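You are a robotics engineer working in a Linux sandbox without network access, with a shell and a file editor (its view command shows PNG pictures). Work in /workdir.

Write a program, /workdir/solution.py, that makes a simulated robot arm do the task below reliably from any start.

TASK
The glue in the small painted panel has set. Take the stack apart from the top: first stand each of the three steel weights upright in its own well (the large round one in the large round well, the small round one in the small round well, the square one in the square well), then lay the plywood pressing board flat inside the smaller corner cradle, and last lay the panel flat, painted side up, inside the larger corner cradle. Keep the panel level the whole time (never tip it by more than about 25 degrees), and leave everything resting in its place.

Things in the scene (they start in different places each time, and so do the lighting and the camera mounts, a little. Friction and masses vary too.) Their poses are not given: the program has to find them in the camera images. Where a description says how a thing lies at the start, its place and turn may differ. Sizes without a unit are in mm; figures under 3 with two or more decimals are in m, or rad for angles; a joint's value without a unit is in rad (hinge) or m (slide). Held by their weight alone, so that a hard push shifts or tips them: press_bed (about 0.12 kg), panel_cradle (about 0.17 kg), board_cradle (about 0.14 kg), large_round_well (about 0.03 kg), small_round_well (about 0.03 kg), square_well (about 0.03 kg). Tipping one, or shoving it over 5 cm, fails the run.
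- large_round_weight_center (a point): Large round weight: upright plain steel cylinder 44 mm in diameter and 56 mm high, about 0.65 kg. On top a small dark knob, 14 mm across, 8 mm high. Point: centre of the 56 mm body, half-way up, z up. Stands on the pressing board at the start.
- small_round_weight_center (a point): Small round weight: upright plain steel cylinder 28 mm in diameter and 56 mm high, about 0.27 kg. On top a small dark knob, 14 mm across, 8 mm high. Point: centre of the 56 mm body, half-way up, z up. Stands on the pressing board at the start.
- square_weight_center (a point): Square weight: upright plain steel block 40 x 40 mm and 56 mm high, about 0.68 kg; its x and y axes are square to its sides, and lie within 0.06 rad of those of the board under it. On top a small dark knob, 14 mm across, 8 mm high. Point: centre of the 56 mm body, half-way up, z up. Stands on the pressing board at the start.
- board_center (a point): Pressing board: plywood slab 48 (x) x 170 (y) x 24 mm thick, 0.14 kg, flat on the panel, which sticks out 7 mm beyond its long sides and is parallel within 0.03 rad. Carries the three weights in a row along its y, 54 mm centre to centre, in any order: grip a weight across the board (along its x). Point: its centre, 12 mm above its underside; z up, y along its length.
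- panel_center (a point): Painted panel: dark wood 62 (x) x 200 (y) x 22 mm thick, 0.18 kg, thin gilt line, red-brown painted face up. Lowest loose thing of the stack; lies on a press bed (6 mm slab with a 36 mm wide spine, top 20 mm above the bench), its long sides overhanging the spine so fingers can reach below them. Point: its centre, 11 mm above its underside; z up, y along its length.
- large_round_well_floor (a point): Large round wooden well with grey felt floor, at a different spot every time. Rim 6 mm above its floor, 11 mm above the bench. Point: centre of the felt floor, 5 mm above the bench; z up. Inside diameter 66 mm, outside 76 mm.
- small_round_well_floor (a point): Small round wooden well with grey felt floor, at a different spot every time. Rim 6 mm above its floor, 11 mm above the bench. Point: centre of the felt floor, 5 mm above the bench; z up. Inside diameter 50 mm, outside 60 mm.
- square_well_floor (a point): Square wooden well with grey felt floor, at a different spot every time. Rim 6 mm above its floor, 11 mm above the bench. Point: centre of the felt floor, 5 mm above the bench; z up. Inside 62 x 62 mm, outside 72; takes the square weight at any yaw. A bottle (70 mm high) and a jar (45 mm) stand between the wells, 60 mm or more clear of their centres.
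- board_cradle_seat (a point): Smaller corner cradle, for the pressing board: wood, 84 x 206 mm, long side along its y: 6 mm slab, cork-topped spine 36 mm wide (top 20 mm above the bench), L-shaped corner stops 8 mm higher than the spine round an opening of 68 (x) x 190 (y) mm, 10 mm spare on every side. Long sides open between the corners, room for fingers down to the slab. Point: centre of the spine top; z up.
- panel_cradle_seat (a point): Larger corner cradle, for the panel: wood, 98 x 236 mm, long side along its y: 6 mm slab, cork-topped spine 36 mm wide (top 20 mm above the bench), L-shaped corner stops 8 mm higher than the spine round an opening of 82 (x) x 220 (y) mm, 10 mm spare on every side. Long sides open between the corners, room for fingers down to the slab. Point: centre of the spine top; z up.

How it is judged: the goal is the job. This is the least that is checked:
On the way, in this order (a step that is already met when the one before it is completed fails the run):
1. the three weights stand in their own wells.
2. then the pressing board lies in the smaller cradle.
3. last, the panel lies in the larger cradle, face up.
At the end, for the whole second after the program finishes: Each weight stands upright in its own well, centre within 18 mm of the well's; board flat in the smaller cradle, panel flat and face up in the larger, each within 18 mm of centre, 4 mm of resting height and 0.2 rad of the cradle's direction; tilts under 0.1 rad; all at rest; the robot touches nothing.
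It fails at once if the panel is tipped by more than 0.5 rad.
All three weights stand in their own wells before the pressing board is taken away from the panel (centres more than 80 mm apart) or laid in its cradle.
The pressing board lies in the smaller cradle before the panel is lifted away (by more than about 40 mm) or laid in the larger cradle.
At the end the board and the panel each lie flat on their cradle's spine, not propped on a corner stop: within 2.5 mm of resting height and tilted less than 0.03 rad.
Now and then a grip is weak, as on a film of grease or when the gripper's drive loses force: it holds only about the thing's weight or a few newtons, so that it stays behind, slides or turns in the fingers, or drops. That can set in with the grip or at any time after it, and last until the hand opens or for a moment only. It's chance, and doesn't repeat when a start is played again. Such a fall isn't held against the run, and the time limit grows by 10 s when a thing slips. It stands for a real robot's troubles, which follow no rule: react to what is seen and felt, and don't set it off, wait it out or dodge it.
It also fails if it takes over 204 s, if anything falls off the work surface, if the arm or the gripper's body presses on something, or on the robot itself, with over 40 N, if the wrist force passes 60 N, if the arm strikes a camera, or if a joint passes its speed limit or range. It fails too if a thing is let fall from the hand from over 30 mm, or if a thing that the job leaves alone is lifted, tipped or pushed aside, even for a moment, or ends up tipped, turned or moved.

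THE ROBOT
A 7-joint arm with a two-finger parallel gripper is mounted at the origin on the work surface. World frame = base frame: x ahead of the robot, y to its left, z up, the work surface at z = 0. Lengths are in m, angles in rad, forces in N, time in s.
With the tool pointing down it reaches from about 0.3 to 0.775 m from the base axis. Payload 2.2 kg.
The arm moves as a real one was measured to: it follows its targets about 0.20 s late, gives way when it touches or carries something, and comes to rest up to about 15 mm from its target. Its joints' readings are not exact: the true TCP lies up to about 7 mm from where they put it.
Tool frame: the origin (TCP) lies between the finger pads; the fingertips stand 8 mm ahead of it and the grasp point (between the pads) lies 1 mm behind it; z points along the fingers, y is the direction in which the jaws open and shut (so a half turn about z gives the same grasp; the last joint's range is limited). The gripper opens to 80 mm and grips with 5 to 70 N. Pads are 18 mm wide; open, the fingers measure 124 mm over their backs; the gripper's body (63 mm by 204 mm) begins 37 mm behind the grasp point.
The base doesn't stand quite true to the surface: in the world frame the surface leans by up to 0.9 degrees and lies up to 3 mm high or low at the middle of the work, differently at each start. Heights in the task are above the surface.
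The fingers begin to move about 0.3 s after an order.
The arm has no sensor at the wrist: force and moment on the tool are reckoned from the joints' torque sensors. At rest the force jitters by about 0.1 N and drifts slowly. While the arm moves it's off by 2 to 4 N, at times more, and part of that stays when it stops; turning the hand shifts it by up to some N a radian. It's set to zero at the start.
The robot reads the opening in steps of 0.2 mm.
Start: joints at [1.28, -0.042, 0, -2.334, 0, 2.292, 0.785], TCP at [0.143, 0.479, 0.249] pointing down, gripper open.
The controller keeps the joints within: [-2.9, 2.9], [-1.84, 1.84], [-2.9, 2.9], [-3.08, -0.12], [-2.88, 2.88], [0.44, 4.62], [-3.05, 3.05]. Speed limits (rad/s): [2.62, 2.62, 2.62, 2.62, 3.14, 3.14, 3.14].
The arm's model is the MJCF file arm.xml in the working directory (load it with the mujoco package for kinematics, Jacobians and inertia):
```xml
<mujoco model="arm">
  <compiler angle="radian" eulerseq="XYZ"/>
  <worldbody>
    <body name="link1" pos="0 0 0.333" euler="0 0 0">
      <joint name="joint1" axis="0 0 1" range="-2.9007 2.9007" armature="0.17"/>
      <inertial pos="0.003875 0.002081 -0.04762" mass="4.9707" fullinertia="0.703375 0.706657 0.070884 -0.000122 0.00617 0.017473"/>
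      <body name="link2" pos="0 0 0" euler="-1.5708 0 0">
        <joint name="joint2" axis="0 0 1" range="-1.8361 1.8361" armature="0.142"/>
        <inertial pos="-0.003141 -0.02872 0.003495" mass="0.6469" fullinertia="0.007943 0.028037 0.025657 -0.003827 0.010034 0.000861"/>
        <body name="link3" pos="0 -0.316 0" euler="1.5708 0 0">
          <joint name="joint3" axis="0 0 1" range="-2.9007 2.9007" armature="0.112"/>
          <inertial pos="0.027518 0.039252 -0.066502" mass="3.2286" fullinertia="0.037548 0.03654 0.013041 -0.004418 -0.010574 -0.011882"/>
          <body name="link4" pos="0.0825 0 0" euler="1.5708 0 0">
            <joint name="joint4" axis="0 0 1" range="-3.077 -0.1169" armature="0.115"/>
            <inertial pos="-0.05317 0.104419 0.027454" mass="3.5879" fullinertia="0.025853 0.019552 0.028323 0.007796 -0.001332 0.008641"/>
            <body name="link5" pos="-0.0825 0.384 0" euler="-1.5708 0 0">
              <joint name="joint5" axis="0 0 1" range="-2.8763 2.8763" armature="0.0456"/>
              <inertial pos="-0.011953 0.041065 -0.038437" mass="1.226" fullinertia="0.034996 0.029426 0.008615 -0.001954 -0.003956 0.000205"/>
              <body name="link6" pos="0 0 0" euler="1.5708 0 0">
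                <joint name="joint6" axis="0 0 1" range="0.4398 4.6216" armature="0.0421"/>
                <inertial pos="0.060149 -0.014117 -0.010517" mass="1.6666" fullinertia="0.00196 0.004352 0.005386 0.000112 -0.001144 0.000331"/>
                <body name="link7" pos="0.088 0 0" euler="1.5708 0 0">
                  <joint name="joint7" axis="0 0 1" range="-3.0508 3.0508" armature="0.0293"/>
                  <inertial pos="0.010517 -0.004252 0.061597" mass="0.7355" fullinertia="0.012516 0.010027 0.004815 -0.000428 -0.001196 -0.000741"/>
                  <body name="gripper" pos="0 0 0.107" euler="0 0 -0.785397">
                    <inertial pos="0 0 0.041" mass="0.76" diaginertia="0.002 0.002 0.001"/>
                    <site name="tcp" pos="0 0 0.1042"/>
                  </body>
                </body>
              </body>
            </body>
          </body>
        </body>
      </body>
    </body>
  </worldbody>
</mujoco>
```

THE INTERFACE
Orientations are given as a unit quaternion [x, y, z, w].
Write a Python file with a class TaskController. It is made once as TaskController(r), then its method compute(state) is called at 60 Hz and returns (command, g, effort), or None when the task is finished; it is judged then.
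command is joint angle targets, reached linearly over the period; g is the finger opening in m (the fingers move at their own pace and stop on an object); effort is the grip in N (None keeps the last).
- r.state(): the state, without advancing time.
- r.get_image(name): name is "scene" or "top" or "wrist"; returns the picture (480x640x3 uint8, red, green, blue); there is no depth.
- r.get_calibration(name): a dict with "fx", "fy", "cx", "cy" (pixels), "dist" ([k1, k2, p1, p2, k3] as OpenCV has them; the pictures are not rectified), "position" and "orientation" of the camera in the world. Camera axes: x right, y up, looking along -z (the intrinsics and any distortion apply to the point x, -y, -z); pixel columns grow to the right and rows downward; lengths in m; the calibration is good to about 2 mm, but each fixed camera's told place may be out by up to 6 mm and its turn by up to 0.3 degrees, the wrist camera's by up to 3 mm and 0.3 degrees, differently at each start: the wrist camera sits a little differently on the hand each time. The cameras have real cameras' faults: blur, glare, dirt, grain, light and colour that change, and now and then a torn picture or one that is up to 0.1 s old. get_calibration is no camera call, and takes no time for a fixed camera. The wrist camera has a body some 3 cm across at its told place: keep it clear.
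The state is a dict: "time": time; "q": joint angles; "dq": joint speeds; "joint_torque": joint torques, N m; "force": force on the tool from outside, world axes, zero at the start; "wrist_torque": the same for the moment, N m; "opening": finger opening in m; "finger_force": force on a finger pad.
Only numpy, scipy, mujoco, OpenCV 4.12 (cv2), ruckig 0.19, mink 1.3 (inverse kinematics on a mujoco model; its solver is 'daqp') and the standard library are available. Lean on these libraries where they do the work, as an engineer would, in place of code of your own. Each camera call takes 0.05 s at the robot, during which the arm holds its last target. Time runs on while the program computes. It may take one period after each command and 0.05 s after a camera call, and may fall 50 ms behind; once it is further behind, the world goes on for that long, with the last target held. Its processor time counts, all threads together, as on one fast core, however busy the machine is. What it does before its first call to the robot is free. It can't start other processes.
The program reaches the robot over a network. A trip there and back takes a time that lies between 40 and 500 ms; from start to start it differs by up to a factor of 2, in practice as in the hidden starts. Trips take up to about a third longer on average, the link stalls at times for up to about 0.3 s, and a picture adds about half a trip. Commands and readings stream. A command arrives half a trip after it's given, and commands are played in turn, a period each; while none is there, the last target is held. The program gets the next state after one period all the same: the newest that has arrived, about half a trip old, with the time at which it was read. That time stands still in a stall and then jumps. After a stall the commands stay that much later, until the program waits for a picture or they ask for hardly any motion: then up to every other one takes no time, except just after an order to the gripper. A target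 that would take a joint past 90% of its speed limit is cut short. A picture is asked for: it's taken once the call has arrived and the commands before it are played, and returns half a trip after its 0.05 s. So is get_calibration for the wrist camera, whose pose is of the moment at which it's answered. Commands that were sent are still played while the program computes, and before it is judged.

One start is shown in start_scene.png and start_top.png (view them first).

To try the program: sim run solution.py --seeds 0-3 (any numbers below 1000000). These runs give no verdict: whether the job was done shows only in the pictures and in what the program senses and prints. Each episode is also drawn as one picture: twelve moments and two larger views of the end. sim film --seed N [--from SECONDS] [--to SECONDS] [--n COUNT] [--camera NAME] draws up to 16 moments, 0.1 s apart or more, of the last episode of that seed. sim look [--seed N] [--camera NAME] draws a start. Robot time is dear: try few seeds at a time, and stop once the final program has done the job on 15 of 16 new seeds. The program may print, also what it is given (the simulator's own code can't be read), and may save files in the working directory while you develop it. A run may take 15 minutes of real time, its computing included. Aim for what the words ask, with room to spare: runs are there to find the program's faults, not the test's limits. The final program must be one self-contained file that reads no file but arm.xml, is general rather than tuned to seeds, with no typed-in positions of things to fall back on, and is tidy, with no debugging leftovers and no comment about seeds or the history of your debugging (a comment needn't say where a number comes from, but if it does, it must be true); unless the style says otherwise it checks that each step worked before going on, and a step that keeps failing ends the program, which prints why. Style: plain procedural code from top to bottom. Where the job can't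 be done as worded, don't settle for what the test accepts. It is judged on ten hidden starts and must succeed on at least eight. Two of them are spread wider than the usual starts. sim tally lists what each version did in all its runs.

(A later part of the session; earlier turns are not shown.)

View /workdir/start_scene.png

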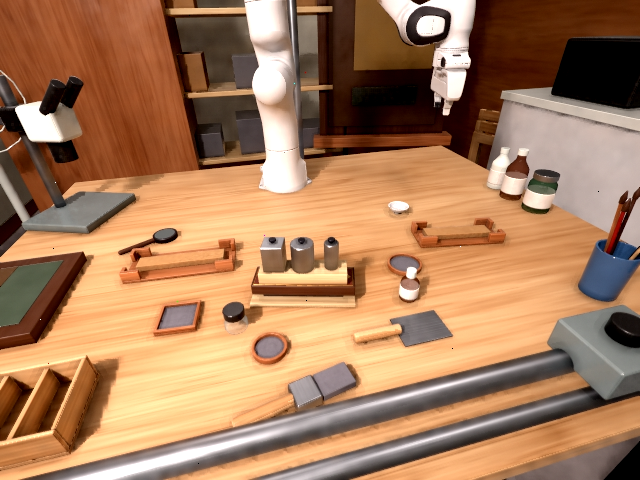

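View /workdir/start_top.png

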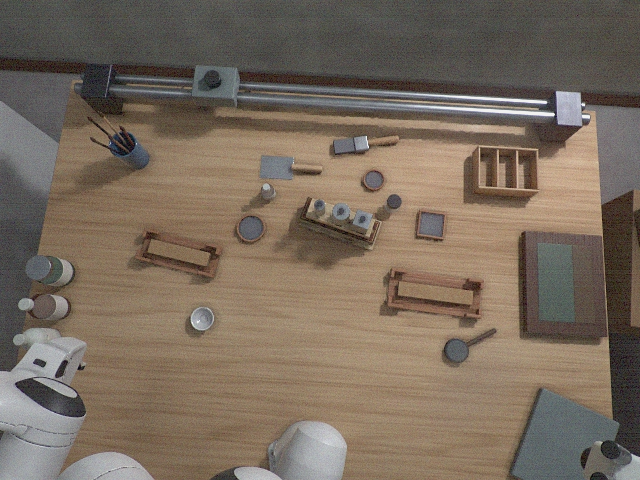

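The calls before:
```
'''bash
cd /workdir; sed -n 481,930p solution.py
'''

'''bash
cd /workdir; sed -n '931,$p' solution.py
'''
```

```text
    """Places where something has turned up between two top pictures, apart from the known things."""
    step = 0.003
    plans = [plan_view(view, 0.025, BENCH_LOW, BENCH_HIGH, step) for view in (before, after)]
    change = np.linalg.norm(cv2.GaussianBlur(plans[1] - plans[0], (0, 0), 1.5) * [0.6, 1, 1], axis=2)
    for shape, pose in known:
        corners = np.vstack([to_world(pose, np.c_[polygon, np.full(len(polygon), z)])
                             for polygon, bottom, top in shape.solids for z in (bottom, top)])
        rays = corners - after.position
        cells = (after.position + rays * ((0.025 - after.position[2]) / rays[:, 2:]))[:, :2] - BENCH_LOW
        hull = cv2.convexHull(np.round(cells / step).astype(np.int32))
        cv2.fillConvexPoly(change, hull, 0)
        cv2.polylines(change, [hull], True, 0, 5)
    peaks = best_peaks([cv2.GaussianBlur(change, (0, 0), 4)], [0.0], BENCH_LOW, step, 0.0, 3)
    return [pose for score, pose in peaks if score > 0.15]


# ---------------------------------------------------------------- arm

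PERIOD = 1 / 60
OPEN = 0.080
GRIP_FORCE = 60.0
LAG = 0.35              # s from a command until the readings show it carried out
SAFE_Z = 0.175          # the empty hand travels at or above this height
FLIP = np.diag([1.0, -1.0, -1.0])      # a hand pose with no pitch points straight down

# The arm as a spring and damper with dry friction, fitted to recorded moves.
JOINT_STIFFNESS = np.array([40, 30, 50, 25, 35, 25, 10.0])
JOINT_DAMPING = np.array([4, 6, 5, 5, 3, 2, 1.0])
TOOL_STIFFNESS = np.array([360, 360, 360, 17, 17, 17.0])
TOOL_DAMPING = np.array([37, 37, 37, 2, 2, 2.0])
FRICTION = np.array([0.50, 0.95, 0.40, 0.70, 0.60, 0.57, 0.35])
TORQUE_OFFSET = np.array([0, -0.9, 0, 0.43, 0, 0, 0])


def make_arm(robot):
    model = mujoco.MjModel.from_xml_path("arm.xml")
    state = robot.state()
    arm = SimpleNamespace(
        robot=robot, state=state, read_at=state["time"], force=np.zeros(3),
        camera_shift=np.zeros(2), top_shift=np.zeros(6), first_top_view=None,
        model=model, data=mujoco.MjData(model), solver=mink.Configuration(model, state["q"]),
        reach_task=mink.FrameTask("tcp", "site", position_cost=1.0, orientation_cost=0.5),
        posture_task=mink.PostureTask(model, cost=[0, 0, 0.02, 0, 0, 0, 0]),
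        limits=[mink.ConfigurationLimit(model, min_distance_from_limits=0.08)],
        velocity=np.zeros(7), sliding=np.zeros(7), torque=np.zeros(7),
        bias=np.zeros(6), steady=np.zeros(6), correcting=True,
        opening=OPEN, holding=False, load=0.0, held_width=0.0, last_held=None)
    arm.posture_task.set_target(state["q"])
    arm.hand = hand_pose(arm)
    arm.target = arm.parking = level_pose(*arm.hand[:4])
    return arm


def hand_pose(arm):
    arm.data.qpos[:] = arm.state["q"]
    mujoco.mj_kinematics(arm.model, arm.data)
    angles = Rotation.from_matrix(arm.data.site("tcp").xmat.reshape(3, 3) @ FLIP).as_euler("ZYX")
    return np.r_[arm.data.site("tcp").xpos, angles]


def pose_error(arm):
    error = arm.target - arm.hand
    return np.r_[error[:3], wrap(error[3:], 2 * np.pi)]


def joint_velocity(arm, solver, pose):
    """Joint speeds that take a solver's configuration to a hand pose in one period."""
    arm.reach_task.set_target(mink.SE3.from_rotation_and_translation(
        mink.SO3.from_matrix(rotation(pose) @ FLIP), pose[:3]))
    return mink.solve_ik(solver, [arm.reach_task, arm.posture_task], PERIOD, "daqp", damping=1e-4, limits=arm.limits)


def can_follow(arm, poses):
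    """Whether the joints can take the hand smoothly through a list of poses, clear of the base."""
    solver = mink.Configuration(arm.model, arm.solver.q)
    for start, end in itertools.pairwise([arm.target, *poses]):
        count = 2 + int(np.max(np.abs(end - start) / ([0.01] * 3 + [0.04] * 3)))
        for pose in np.linspace(start, end, count):
            velocity = joint_velocity(arm, solver, pose)
            solver.integrate_inplace(velocity, PERIOD)
            wrist = to_world(pose, np.array([0, 0, 0.2]))
            if (np.abs(velocity).max() * PERIOD > 0.2 or np.linalg.norm(wrist[:2]) < 0.25
                    or np.linalg.norm(arm.reach_task.compute_error(solver)) > 0.006):
                return False
    return True


def lead(arm, velocity):
    """How far the joint targets must lead the wanted angles to overcome friction, damping, inertia and load."""
    jacobian = np.zeros((6, 7))
    mujoco.mj_jacSite(arm.model, arm.solver.data, jacobian[:3], jacobian[3:], arm.model.site("tcp").id)
    arm.sliding = np.clip(arm.sliding + velocity * PERIOD / 0.0007, -1, 1)
    acceleration = np.clip((velocity - arm.velocity) / PERIOD, -4, 4)
    arm.velocity = velocity
    torque = (FRICTION * arm.sliding + TORQUE_OFFSET + JOINT_DAMPING * velocity
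              + arm.solver.get_inertia_matrix() @ acceleration
              + jacobian.T @ (TOOL_DAMPING * (jacobian @ velocity)) + jacobian[2] * arm.load)
    arm.torque += 0.35 * (torque - arm.torque)
    return np.linalg.solve(np.diag(JOINT_STIFFNESS) + jacobian.T * TOOL_STIFFNESS @ jacobian, arm.torque)


def step(arm, target):
    """One control period. What error is left is integrated on the axes whose target is steady."""
    change = np.abs(target - arm.target) * [1, 1, 1, 0.1, 0.1, 0.1]
    arm.target = target
    arm.steady = np.where(change > 1e-8, 0.0, arm.steady + PERIOD)
    sideways = np.delete(change, 2).max()
    if sideways > 1e-8:
        arm.steady[:] = 0.0
        arm.bias *= np.exp(-sideways / 0.04)
    if arm.correcting:
        elapsed = min(arm.state["time"] - arm.read_at, 2 * PERIOD)
        error, slack = pose_error(arm), np.array([0.0004] * 3 + [0.003] * 3)
        error -= np.clip(error, -slack, slack)
        limit = np.array([0.012, 0.012, 0.012, 0.03, 0, 0])
        arm.bias = np.clip(arm.bias + 1.3 * elapsed * error * (arm.steady > LAG), -limit, limit)
    arm.read_at = arm.state["time"]

    velocity = joint_velocity(arm, arm.solver, target + arm.bias)
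    velocity /= max(1.0, np.abs(velocity).max() / 1.8)
    arm.solver.integrate_inplace(velocity, PERIOD)
    yield arm.solver.q + lead(arm, velocity), arm.opening, GRIP_FORCE

    arm.hand = hand_pose(arm)
    arm.force += 0.25 * (arm.state["force"] - arm.force)
    if arm.holding and arm.state["opening"] > arm.held_width - 0.003:
        arm.last_held = arm.hand
    if arm.holding and arm.state["opening"] < 0.009:      # a weight caught by its knob is still held
        arm.holding, arm.load = False, 0.0


def wait(arm, seconds):
    for _ in range(round(seconds / PERIOD)):
        yield from step(arm, arm.target)


def move(arm, goal, speed=0.35, stop=None):
    """Straight move of the hand. Returns False if the stop condition cut it short."""
    request, path = ruckig.InputParameter(6), ruckig.Trajectory(6)
    request.current_position, request.target_position = arm.target, goal
    # Near full stretch the elbow has to turn fast for little travel.
    stretch = max(np.linalg.norm(goal[:2]), np.linalg.norm(arm.target[:2]))
    speed = min(speed, np.interp(stretch, [0.62, 0.77], [0.35, 0.16]))
    leaning = max(np.abs(goal[4:]).max(), np.abs(arm.target[4:]).max()) > 0.4
    request.max_velocity = [min(speed, 0.15)] * 3 + [0.6] * 3 if leaning else [speed] * 3 + [1.3, 0.6, 0.6]
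    request.max_acceleration = [0.6 if arm.holding else 0.9] * 3 + [2.5] * 3
    request.max_jerk = [4.0] * 3 + [15.0] * 3
    request.synchronization = ruckig.Synchronization.Phase
    ruckig.Ruckig(6).calculate(request, path)
    for time in np.arange(PERIOD, path.duration + PERIOD, PERIOD):
        yield from step(arm, np.array(path.at_time(min(time, path.duration))[0]))
        if stop and stop():
            return False
    return True


def settle(arm, height_tolerance=0.006, stop=None):
    """Wait until the hand is at its target. Returns False if the stop condition came first."""
    for _ in range(round(2.5 / PERIOD)):
        yield from step(arm, arm.target)
        if stop and stop():
            return False
        if (np.all(np.abs(pose_error(arm)[:4]) < [0.0015, 0.0015, height_tolerance, 0.012])
                and np.abs(arm.state["dq"]).max() < 0.04):
            break
    return True


def travel(arm, goal):
    """Take the empty hand to a pose, keeping above everything on the way."""
    if distance(goal, arm.target) > 0.05 or np.abs(goal - arm.target)[3:].max() > 0.3:
        yield from move(arm, at_height(arm.target, max(arm.target[2], SAFE_Z)))
        yield from move(arm, at_height(goal, max(goal[2], SAFE_Z)))
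    yield from move(arm, goal)


def set_fingers(arm, opening):
    """Order an opening and wait until the fingers have reached it or have stopped on something."""
    arm.opening = opening
    ordered = changed = arm.state["time"]
    start = last = arm.state["opening"]
    while arm.state["time"] < ordered + 2.5:
        yield from step(arm, arm.target)
        now, reading = arm.state["time"], arm.state["opening"]
        if abs(reading - last) > 0.0005:
            last, changed = reading, now
        if abs(reading - opening) < 0.002 or (abs(reading - start) > 0.002 and now > changed + 0.25):
            return


def top_view(arm):
    """The median of three top pictures, which removes tears and some grain."""
    image = np.median([arm.robot.get_image("top") for _ in range(3)], axis=0)
    return flatten(make_view(image, arm.robot.get_calibration("top")))


def wrist_view(arm):
    """A wrist picture, taken once the arm has come to rest."""
    arm.correcting = False
    yield from wait(arm, LAG)
    for _ in range(90):
        if np.abs(arm.state["dq"]).max() < 0.02:
            break
        yield from step(arm, arm.target)
    arm.correcting = True
    view = make_view(arm.robot.get_image("wrist"), arm.robot.get_calibration("wrist"))
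    view.position[:2] += turn(arm.hand[3]) @ arm.camera_shift
    return view


# ---------------------------------------------------------------- room for the hand

def hand_yaws(place, yaw, period):
    """All hand yaws, a whole number of periods from yaw, that the last joint can reach at a place."""
    middle = np.arctan2(place[1], place[0]) + np.pi / 4
    options = yaw + period * np.arange(-24, 25)
    return options[np.abs(options - middle) < 2.7]


def nearest_yaw(place, yaw, period, wanted):
    options = hand_yaws(place, yaw, period)
    return options[np.argmin(np.abs(options - wanted))]


def other_things(world, name):
    return [thing for other, thing in world.items() if other != name]


def obstacle_points(things):
    """Points on the sides and top edges of things."""
    return np.vstack([to_world(pose, outline(polygon, z, 0.008)[0]) for shape, pose in things
                      for polygon, bottom, top in shape.solids for z in np.arange(top, bottom, -0.015)])


def clearance(hand, opening, points):
    """Least distance from fingers, gripper body, camera and wrist to the points,
    and from all but the fingers to the bench."""
    half = opening / 2
    boxes = np.array([([-0.011, half, -0.008], [0.011, half + 0.022, 0.038]),
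                      ([-0.011, -half - 0.022, -0.008], [0.011, -half, 0.038]),
                      ([-0.032, -0.102, 0.038], [0.032, 0.102, 0.40]),
                      ([0.0, -0.030, 0.064], [0.100, 0.020, 0.40]),
                      ([-0.055, -0.055, 0.100], [0.055, 0.055, 0.40])])
    local = to_local(hand, points[np.linalg.norm(points[:, :2] - hand[:2], axis=1) < 0.25])
    outside = np.maximum(boxes[:, :1] - local, local - boxes[:, 1:])
    gaps = np.linalg.norm(np.maximum(outside, 0), axis=2) + np.minimum(outside.max(axis=2), 0)
    lowest = hand[2] + np.min(boxes[2:] * rotation(hand)[2], axis=1).sum(axis=1).min()
    return gaps.min(initial=lowest)


def carry_height(start, end, radius, points):
    """Height for the underside of a carried thing to pass over everything near its way."""
    if distance(start, end) < 0.02:
        return 0.045
    way = np.linspace(start[:2], end[:2], 40)
    near = np.linalg.norm(points[:, None, :2] - way, axis=2).min(axis=1) < radius + 0.025
    bottle_top = 0.070      # cleared always, in case the bottle was not seen
    return points[near, 2].max(initial=bottle_top) + 0.028


# ---------------------------------------------------------------- looking

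def look_pose(arm, thing):
    """Where the wrist camera has a good view of a thing."""
    shape, pose = thing
    ahead, above = {"stack": (-0.008, 0.115), "cradle": (-0.008, 0.165), "slab": (-0.008, 0.165),
                    "well": (0.035, 0.165), "weight": (0.0, 0.075), "toppled": (0.068, 0.165)}[shape.kind]
    yaw = arm.target[3] if distance(pose, arm.target) < 0.05 else np.pi / 2
    if shape.kind in ("stack", "cradle", "slab"):
        yaw = nearest_yaw(pose, pose[3] + np.pi / 2, np.pi, np.pi / 2)
    place = pose[:2] - turn(yaw) @ [ahead, 0]
    place *= min(1.0, 0.74 / np.linalg.norm(place))
    return level_pose(*place, max(pose[2] + shape.patch_height + above, SAFE_Z), yaw)


# Later tries look from a little aside, which moves glare and dirt off the thing.
VIEWPOINTS = np.array([[0, 0, 0, 0, 0, 0], [-0.02, 0, 0.02, 0, 0, 0], [-0.01, 0.01, 0.01, -0.7, 0, 0]])


def bench_height(world, place):
    """Height of the bench near a place, from the cradles and the press bed."""
    poses = [pose for name, (shape, pose) in world.items() if shape.kind == "cradle" or name == "press bed"]
    if not poses:
        return 0.0
    return np.average([pose[2] for pose in poses], weights=[(distance(pose, place) + 0.05) ** -2 for pose in poses])


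def identify_stack(view, guess):
    """The things of the stack near the guess, or nothing if it is not there."""
    fits = [(measure(view, row_shape(order), guess), order) for order in itertools.permutations(WEIGHTS)]
    (row, score, support), order = max(fits, key=lambda fit: fit[0][1] + fit[0][2])
    if score < 0.25 or support < 0.55:
        return {}
    poses = {name: np.r_[to_world(row, np.array([0, y, 0])), row[3:]] for name, y in zip(order, ROW)}
    for name, z in (("board", BOARD_Z), ("panel", PANEL_Z), ("press bed", 0.0)):
        poses[name] = at_height(row, row[2] - WEIGHT_Z + z)
    return {name: Thing(SHAPES[name], pose) for name, pose in poses.items()}


def identify_holder(view, guess, kind, world):
    """The well or cradle near the guess, or nothing if there is no new one."""
    yaw_reach, z_sigma = (0.8, 0.002) if kind == "well" else (0.14, 0.01)
    fits = {name: measure(view, shape, guess, list(world.values()), 0.035, yaw_reach, z_sigma)
            for name, shape in SHAPES.items() if shape.kind == kind}
    name = max(fits, key=lambda n: fits[n][1] + fits[n][2])
    pose, score, support = fits[name]
    return {name: Thing(SHAPES[name], pose)} if score > 0.35 and support > 0.6 and name not in world else {}


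def calibrate_camera(arm, cradle):
    """Find where the wrist camera really sits by measuring a cradle again with the hand turned."""
    first_yaw = arm.hand[3]
    for angle in (-1.7, -1.2):
        yield from move(arm, level_pose(*arm.target[:3], first_yaw + angle))
        view = yield from wrist_view(arm)
        second, _, support = measure(view, *cradle, reach=0.015, yaw_reach=0.0, z_sigma=0.002)
        shift = np.linalg.solve(turn(first_yaw) - turn(arm.hand[3]), second[:2] - cradle.pose[:2])
        if support > 0.6 and np.linalg.norm(shift) < 0.010:
            arm.camera_shift = shift
            cradle.pose[:2] += turn(first_yaw) @ shift
            return True
    return False


def sweep(arm):
    """Wrist pictures of the whole bench from high up, for when the top camera has missed something."""
    views = []
    for y in (-0.27, 0.0, 0.27)[::1 if arm.target[1] < 0 else -1]:
        yield from travel(arm, level_pose(0.50, y + 0.06, 0.42, np.pi / 2))
        views.append(flatten((yield from wrist_view(arm))))
    return views


def is_free(world, place):
    return all(distance(place, pose) > (0.075 if shape.period == np.pi else 0.05) for shape, pose in world.values())


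def confirm(arm, world, name, guess):
    """Look at a guessed place. Returns what is really there, by name."""
    shape = row_shape(WEIGHTS) if name == "stack" else SHAPES[name]
    guess = at_height(guess, guess[2] + bench_height(world, guess))
    viewpoint = look_pose(arm, Thing(shape, guess))
    for aside in VIEWPOINTS[:2]:
        yield from travel(arm, viewpoint + aside)
        view = yield from wrist_view(arm)
        found = identify_stack(view, guess) if name == "stack" else identify_holder(view, guess, shape.kind, world)
        if found:
            return found
    return {}


def survey(arm):
    """Find everything: guesses from the top camera, each confirmed with the wrist camera."""
    world, shifts, calibrated, swept = {}, [], False, []
    for group in (("stack", "board cradle", "panel cradle"), ("large well", "small well", "square well")):
        guesses = {name: candidates([arm.first_top_view], name)[:3] for name in group}
        second_chance = set(group)
        while missing := [name for name in group if ("press bed" if name == "stack" else name) not in world]:
            for name in missing:
                guesses[name] = [pose for pose in guesses[name] if is_free(world, pose)]
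                if not guesses[name] and name in second_chance:
                    second_chance.remove(name)
                    swept = swept or (yield from sweep(arm))
                    guesses[name] = [pose for pose in candidates(swept, name) if is_free(world, pose)][:4]
                if not guesses[name]:
                    raise Failure(f"cannot find the {name}")
            name = min(missing, key=lambda n: distance(guesses[n][0], arm.target))
            guess = guesses[name].pop(0)
            found = yield from confirm(arm, world, name, guess)
            if found:
                world.update(found)
                shifts.append(np.mean([pose[:2] for _, pose in found.values()], axis=0) - guess[:2])
                if "cradle" in name and not calibrated:
                    calibrated = yield from calibrate_camera(arm, *found.values())

    arm.top_shift[:2] = np.median(shifts, axis=0)
    for name in ("jar", "bottle"):
        free = [pose for pose in candidates([arm.first_top_view], name) if is_free(world, pose)]
        if free:
            world[name] = Thing(SHAPES[name], at_height(free[0] + arm.top_shift, bench_height(world, free[0])))
    return world


def locate(arm, world, name, loose=False):
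    """Measure a thing where it is believed to be; if loose, it may lean or lie higher than
    believed. Returns whether it is there."""
    (shape, guess), others = world[name], other_things(world, name)
    leaning = loose and shape.kind == "slab"
    z_sigma = 0.005 if loose or shape.kind in ("slab", "cradle") else 0.002
    ends = (0.0, np.pi) if shape.kind == "toppled" else (0.0,)      # either end may have the knob
    viewpoint, best, best_support = look_pose(arm, world[name]), None, 0.55
    for aside in VIEWPOINTS:
        yield from travel(arm, viewpoint + aside)
        view = yield from wrist_view(arm)
        if leaning:
            pose, support = max(polish_leaning(view, shape, guess, others),
                                measure_leaning(view, shape, level_pose(*guess[:4]), others), key=lambda fit: fit[1])
        else:
            pose, _, support = max((measure(view, shape, guess + [0, 0, 0, end, 0, 0], others, 0.018, z_sigma=z_sigma)
                                    for end in ends), key=lambda fit: fit[1] + fit[2])
        if support > best_support:
            best, best_support = pose, support
        if best_support > (0.8 if leaning else 0.62):
            break
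    if best is not None:
        world[name] = Thing(shape, best)
    return best is not None


# ---------------------------------------------------------------- finding a fallen thing

def resting_heights(world, name, place, radius):
    """Heights of the bench and of the tops of other things within a radius of a place."""
    heights = [bench_height(world, place)]
    for shape, pose in other_things(world, name):
        spot = to_local(pose, np.r_[place[:2], pose[2]])[:2]
        heights += [pose[2] + top for polygon, _, top in shape.solids if shape.kind != "weight"
                    and cv2.pointPolygonTest(polygon.astype(np.float32), tuple(spot), True) > -radius]
    return heights


def spot_slab(view, world, name, spot):
    """How the board or the panel has come to rest near a spot, or None."""
    shape, z = SHAPES[name], bench_height(world, spot) + 0.02
    peaks = match_shape(view, shape, z, spot[:2] - 0.08, spot[:2] + 0.08, all_yaws(shape, 6), 0.003, 2)
    yaw, home_yaw = world[name].pose[3], world[HOMES[name]].pose[3]
    as_carried = level_pose(*spot[:2], z, yaw + wrap(home_yaw - yaw, np.pi) / 2)
    for guess in (peaks[0][1], as_carried, peaks[1][1]):
        pose, support = measure_leaning(view, shape, guess, other_things(world, name))
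        if support > 0.65:
            return Thing(shape, pose)
    return None


def spot_weight(view, world, name, spot, ruled_out):
    """How a weight has come to rest near a spot, upright or on its side, or None."""
    lookalikes = [world[other].pose for other in (*WEIGHTS, "jar") if other != name and other in world] + ruled_out
    levels = np.unique(np.round(np.array(resting_heights(world, name, spot, 0.07)) / 0.02)) * 0.02
    fits = []
    for shape, z in itertools.product((SHAPES[name], TOPPLED[name]), levels):
        for _, guess in match_shape(view, shape, z, spot[:2] - 0.07, spot[:2] + 0.07, all_yaws(shape, 15), 0.003, 2):
            below = min(resting_heights(world, name, guess, 0.005), key=lambda height: abs(height - z))
            if abs(below - z) > 0.012 or any(distance(guess, pose) < 0.025 for pose in lookalikes):
                continue
            pose, score, support = measure(view, shape, at_height(guess, below), other_things(world, name),
                                           reach=0.012, z_sigma=0.004)
            if support > 0.55:
                fits.append((support + 0.3 * score, Thing(shape, pose)))
    return max(fits, key=lambda fit: fit[0])[1] if fits else None
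```

```text

def search_near(arm, world, name, spot, ruled_out):
    """Look round a spot for a fallen thing. Returns whether it was found and measured."""
    ahead, z = (0.02, 0.24) if name in WEIGHTS else (-0.06, 0.30)
    place = spot[:2] - [0, ahead]
    yield from travel(arm, level_pose(*place * min(1.0, 0.70 / np.linalg.norm(place)), z, np.pi / 2))
    view = yield from wrist_view(arm)
    fallen = spot_weight(view, world, name, spot, ruled_out) if name in WEIGHTS else spot_slab(view, world, name, spot)
    if not fallen:
        return False
    believed, world[name] = world[name], fallen
    if (yield from locate(arm, world, name, loose=True)):
        return True
    world[name] = believed
    return False


def search(arm, world, name, last_known, ruled_out):
    """Find a thing that is not where it should be: near where it was last known to be,
    or where the top picture has changed since the start. Returns whether it was found."""
    bed = world["press bed"].pose
    stayed_behind = distance(last_known, world[name].pose) < 0.015
    if stayed_behind and (yield from search_near(arm, world, name, last_known, ruled_out)):
        return True
    yield from travel(arm, arm.parking)
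    yield from wait(arm, LAG)
    accounted_for = [world[other] for other in HOMES if other != name]
    accounted_for += [Thing(shape, at_height(bed, z)) for shape, z in
                      ((row_shape(WEIGHTS), WEIGHT_Z), (SHAPES["board"], BOARD_Z), (SHAPES["panel"], PANEL_Z))]
    spots = changed_spots(arm.first_top_view, top_view(arm),
                          [Thing(shape, pose - arm.top_shift) for shape, pose in accounted_for])
    spots = [spot + arm.top_shift for spot in spots]
    for spot in (*spots[:1], last_known, *spots[1:]):
        if (yield from search_near(arm, world, name, spot, ruled_out)):
            return True
    return False


# ---------------------------------------------------------------- handling

ATTEMPTS = 6
TIME_LIMIT, TRANSFER_TIME = 204.0, 18.0

# A way to grip. Once the thing is level, the grip point is `along` the hand's x from its centre and
# `up` from its underside, the hand is pitched by `pitch`, and its yaw is the thing's plus `yaw`.
Grip = namedtuple("Grip", "hand along up pitch yaw rank", defaults=(0.0, np.pi / 2, 0))
# Hand poses for gripping and setting down, the height in between, and the thing as it is left.
Plan = namedtuple("Plan", "pick place height result")


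def finger_gap(shape):
    return min(shape.width + 0.026, OPEN)


def weight_grips(world, name):
    """From above; across the row if the weight is still on the board."""
    (shape, pose), board = world[name], world["board"].pose
    in_row = distance(pose, board) < 0.08 and pose[2] > board[2] + 0.015
    yaw = board[3] if in_row and not shape.period else pose[3]
    for angle in hand_yaws(pose, yaw + np.pi / 2, np.pi if in_row else shape.period or np.pi / 12):
        yield Grip(level_pose(*pose[:2], pose[2] + 0.039, angle), 0.0, 0.039)


def slab_grips(shape, pose):
    """Square to the slab; at its middle by preference, else shallower or off to one end."""
    for rank, (along, depth) in enumerate(itertools.product((0, 0.015, -0.015, 0.03, -0.03), (0.009, 0.005))):
        for angle in hand_yaws(pose, pose[3] + np.pi / 2, np.pi):
            side = np.sign(np.sin(angle - pose[3]))
            axes = rotation(pose) @ rotation(level_pose(0, 0, 0, side * np.pi / 2))
            point = to_world(pose, np.array([0, side * along, shape.height - depth]))
            tilt = Rotation.from_matrix(axes).as_euler("ZYX")[1:]
            yield Grip(np.r_[point, angle, tilt], along, shape.height - depth, rank=rank)


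def lying_grips(shape, pose):
    """From above, to move a toppled weight as it lies; higher up if neighbours are in the way."""
    for rank, up in enumerate(max(shape.width / 2, 0.016) + np.array([0, 0.004, 0.008])):
        for yaw in (np.pi / 2, -np.pi / 2):
            for angle in hand_yaws(pose, pose[3] + yaw, 2 * np.pi):
                yield Grip(level_pose(*pose[:2], pose[2] + up, angle), 0.0, up, yaw=yaw, rank=2 * rank)


def righting_grips(shape, pose):
    """Leaning towards a toppled weight's knob, so that a quarter swing of the hand stands it up."""
    point = to_world(pose, np.array([0, 0.009, max(shape.width / 2, 0.017)]))
    for pitch in np.radians([35, 25, -45]):
        for angle in hand_yaws(pose, pose[3] + np.sign(pitch) * np.pi / 2, 2 * np.pi):
            yield Grip(np.r_[point, angle, pitch, 0], 0.0, 0.037, pitch - np.sign(pitch) * np.pi / 2)


def best_plan(arm, world, name, grips, result, least_room=-1.0):
    """The reachable way to get a thing to `result` with room round the hand and the least turning."""
    (shape, pose), goal = world[name], result.pose
    points, gap = obstacle_points(other_things(world, name)), finger_gap(shape)
    enough = 0.010 if shape.kind == "slab" else 0.018
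    # Pressing down slides the hand a little away from the base, so aim that much short.
    aim = goal[:2] * (1 - 0.0025 / np.linalg.norm(goal[:2]))

    @functools.cache
    def places(along, up, pitch, yaw):
        hands = [np.r_[aim + turn(angle) @ [along, 0], goal[2] + up, angle, pitch, 0]
                 for angle in hand_yaws(goal, goal[3] + yaw, result.shape.period or np.pi / 12)]
        return [(hand, min(clearance(hand, gap, points), enough)) for hand in hands]

    options = []
    for grip in grips:
        pick, pick_room = grip.hand, min(clearance(grip.hand, gap, points), enough)
        for place, place_room in places(grip.along, grip.up, grip.pitch, grip.yaw):
            turning = abs(pick[3] - arm.target[3]) + abs(place[3] - pick[3]) + abs(place[3] - np.pi / 2)
            if min(pick_room, place_room) > least_room:
                options.append((0.001 * turning + 0.0005 * grip.rank - pick_room - place_room, pick, place))
    for _, pick, place in sorted(options, key=lambda option: option[0])[:30]:
        leaning = abs(place[4]) > 0.4
        radius = 0.13 if leaning else np.linalg.norm(shape.solids[0][0], axis=1).max()
        height = max(carry_height(pose, goal, radius, points) + place[2] - goal[2], pick[2] + 0.045)
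        if can_follow(arm, [at_height(pick, SAFE_Z), pick, at_height(pick, height),
                            at_height(place, height), place, at_height(place, SAFE_Z)]):
            return Plan(pick, place, height, result)
    return None


def plan_transfer(arm, world, name):
    """The next move that brings a thing towards its place, or None. Standing a toppled weight up
    takes room, so it is first laid on a clear patch of the bench, pointing a suitable way."""
    (shape, pose), (home_shape, home) = world[name], world[HOMES[name]]
    seated = Thing(SHAPES[name], at_height(home, home[2] + home_shape.seat))
    if shape.kind == "weight":
        return best_plan(arm, world, name, weight_grips(world, name), seated)
    if shape.kind == "slab":
        return best_plan(arm, world, name, slab_grips(shape, pose), seated)
    spot = clear_spot(arm.first_top_view) + arm.top_shift
    if distance(pose, spot) < 0.05:
        if plan := best_plan(arm, world, name, righting_grips(shape, pose), seated, 0.003):
            return plan
    for yaw in np.arctan2(spot[1], spot[0]) + np.radians([0, 180, 30, 150, -30, 210, -60, 240, -90]):
        laid = Thing(shape, level_pose(*spot[:2], bench_height(world, spot), yaw))
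        if best_plan(arm, {**world, name: laid}, name, righting_grips(*laid), seated, 0.008):
            if plan := best_plan(arm, world, name, lying_grips(shape, pose), laid, -0.012):
                return plan
    return None


def pushed_up(arm, newtons):
    """A stop condition: the upward force on the hand has grown by so much since now."""
    start = arm.force[2]
    return lambda: arm.force[2] > start + newtons


def grip_is_firm(arm):
    return arm.state["finger_force"] > 0.8 * GRIP_FORCE and arm.state["opening"] > arm.held_width - 0.003


def take_hold(arm, name, shape, pick):
    """Lower the hand round a thing and close it. Returns whether the thing is firmly held."""
    arm.opening = finger_gap(shape)
    yield from travel(arm, at_height(pick, pick[2] + 0.045))
    yield from settle(arm)
    blocked = pushed_up(arm, 10.0)
    if not ((yield from move(arm, pick, 0.06, blocked)) and (yield from settle(arm, 0.0015, blocked))):
        print(f"the fingers met something on their way down to the {name}")
        return False
    arm.correcting = False
    yield from set_fingers(arm, 0.0)
    arm.correcting = True
    arm.held_width = arm.state["opening"]
    if abs(arm.held_width - shape.width) > 0.005 or not grip_is_firm(arm):
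        print(f"poor grip on the {name}: {1000 * arm.state['opening']:.0f} mm, {arm.state['finger_force']:.0f} N")
        return False
    arm.holding, arm.last_held = True, arm.hand
    return True


def set_down(arm, place):
    """Lower the held thing until it is felt to rest."""
    def lost():
        return not arm.holding

    hover = at_height(place, min(place[2] + 0.035, arm.target[2]))
    if not ((yield from move(arm, hover, 0.15, lost)) and (yield from settle(arm, stop=lost))):
        return
    touched = pushed_up(arm, 5.0 + 0.5 * arm.load)
    for _ in range(4):
        yield from move(arm, at_height(place, place[2] - 0.030), 0.022, lambda: touched() or lost())
        yield from wait(arm, 0.25)
        if touched() or lost():
            return


def carry(arm, name, pick, place, height):
    """Take the gripped thing to its place. Returns whether it got there in the hand."""
    arm.load = 9.81 * SHAPES[name].mass
    yield from move(arm, at_height(pick, height), 0.15)
    yield from wait(arm, LAG)      # until the readings show the end of the lift
    if arm.holding and not grip_is_firm(arm):
        print(f"the grip on the {name} has weakened; putting it back")
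        yield from set_down(arm, pick)
        return False
    if arm.holding:
        yield from move(arm, at_height(place, height), 0.30, lambda: not arm.holding)
    if arm.holding:
        yield from set_down(arm, place)
    if not arm.holding:
        print(f"the {name} slipped out of the fingers")
    return arm.holding


def let_go(arm, shape):
    """Take the push off, open the fingers and rise."""
    arm.correcting, arm.holding, arm.load = False, False, 0.0
    yield from move(arm, at_height(arm.target, max(arm.target[2], arm.hand[2] - arm.bias[2])))
    yield from set_fingers(arm, finger_gap(shape))
    arm.correcting = True
    yield from move(arm, at_height(arm.target, max(arm.target[2], SAFE_Z)), 0.25)
    arm.opening = OPEN


def is_seated(world, name):
    """Whether a thing rests at the right height and wholly inside its rim or corner stops."""
    (shape, pose), (home_shape, home) = world[name], world[HOMES[name]]
    polygon = shape.solids[0][0]
    base = to_local(home, to_world(pose, np.c_[polygon, np.zeros(len(polygon))]))
    room = np.abs(home_shape.solids[0][0]).max(axis=0) - (0.005 if home_shape.kind == "well" else 0.008)
    spread = np.abs(base[:, :2]) if home_shape.period else np.linalg.norm(base[:, :2], axis=1)[:, None]
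    return (shape.kind != "toppled" and np.all(spread < room - 0.002)
            and np.all(np.abs(base[:, 2] - home_shape.seat) < 0.007))


def transfer(arm, world, name):
    """One pick and place. Returns "placed", "doubtful", "fell", "missed" or "not moved"."""
    shape = world[name].shape
    plan = plan_transfer(arm, world, name)
    if not plan:
        raise Failure(f"the arm cannot reach the {name} as it lies")
    outcome = "not moved"
    if (yield from take_hold(arm, name, shape, plan.pick)):
        if (yield from carry(arm, name, plan.pick, plan.place, plan.height)):
            # At rest at the wrong height, it has slid in the fingers or come down on a rim or a stop.
            outcome = "placed" if abs(arm.hand[2] - plan.place[2]) < 0.0055 else "doubtful"
            world[name] = plan.result
        elif not arm.holding:
            outcome = "fell"
    elif arm.state["opening"] < 0.009:
        outcome = "missed"
    yield from let_go(arm, shape)
    return outcome


def put_away(arm, world, name, unsure, deadline):
    """Move one thing to its place, trying again until it is both felt and seen to rest there;
    past the deadline, being seen there is enough. unsure names what a fall may have disturbed."""
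    home, outcome, trusted, ruled_out = HOMES[name], None, True, []
    for attempt in itertools.count():
        last_known = arm.last_held if outcome == "fell" else world[name].pose
        if outcome == "missed":
            ruled_out.append(last_known)
        if outcome in ("fell", "missed") or not (yield from locate(arm, world, name, loose=name in unsure)):
            if (yield from search(arm, world, name, last_known, ruled_out)):
                trusted = False
                unsure.update(other for other, (_, pose) in world.items()
                              if min(distance(pose, last_known), distance(pose, world[name].pose)) < 0.16)
            elif outcome == "placed" and is_seated(world, name):
                print(f"cannot make out the {name}, but it was felt to rest in the {home}")
            else:
                raise Failure(f"cannot find the {name}")
        unsure.discard(name)
        if is_seated(world, name) and (trusted or arm.state["time"] > deadline):
            print(f"{arm.state['time']:5.1f} s: the {name} rests in the {home}")
            return
        if attempt == ATTEMPTS:
            raise Failure(f"the {name} is still not in the {home} after {ATTEMPTS} tries")
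        if home in unsure or distance(world[name].pose, world[home].pose) < 0.03:
            unsure.discard(home)
            if not (yield from locate(arm, world, home)):
                print(f"cannot make out the {home}; taking it to be where it was")
        outcome = yield from transfer(arm, world, name)
        trusted = outcome == "placed"


def do_job(arm):
    try:
        arm.first_top_view = top_view(arm)
        world = yield from survey(arm)
        # A well close to the stack is served last, when no tall weight is left in the hand's way.
        order = sorted(WEIGHTS, key=lambda n: -distance(world[HOMES[n]].pose, world["board"].pose))
        order += ["board", "panel"]
        done, unsure = set(), set()
        while waiting := [name for name in order if name not in done or name in unsure]:
            yield from put_away(arm, world, waiting[0], unsure, TIME_LIMIT - TRANSFER_TIME * (len(waiting) + 0.5))
            done.add(waiting[0])
        print("done")
    except Failure as reason:
        print(f"stopped: {reason}")


class TaskController:
    def __init__(self, robot):
        self.arm = make_arm(robot)
        self.job = do_job(self.arm)

    def compute(self, state):
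        self.arm.state = state
        return next(self.job, None)
```

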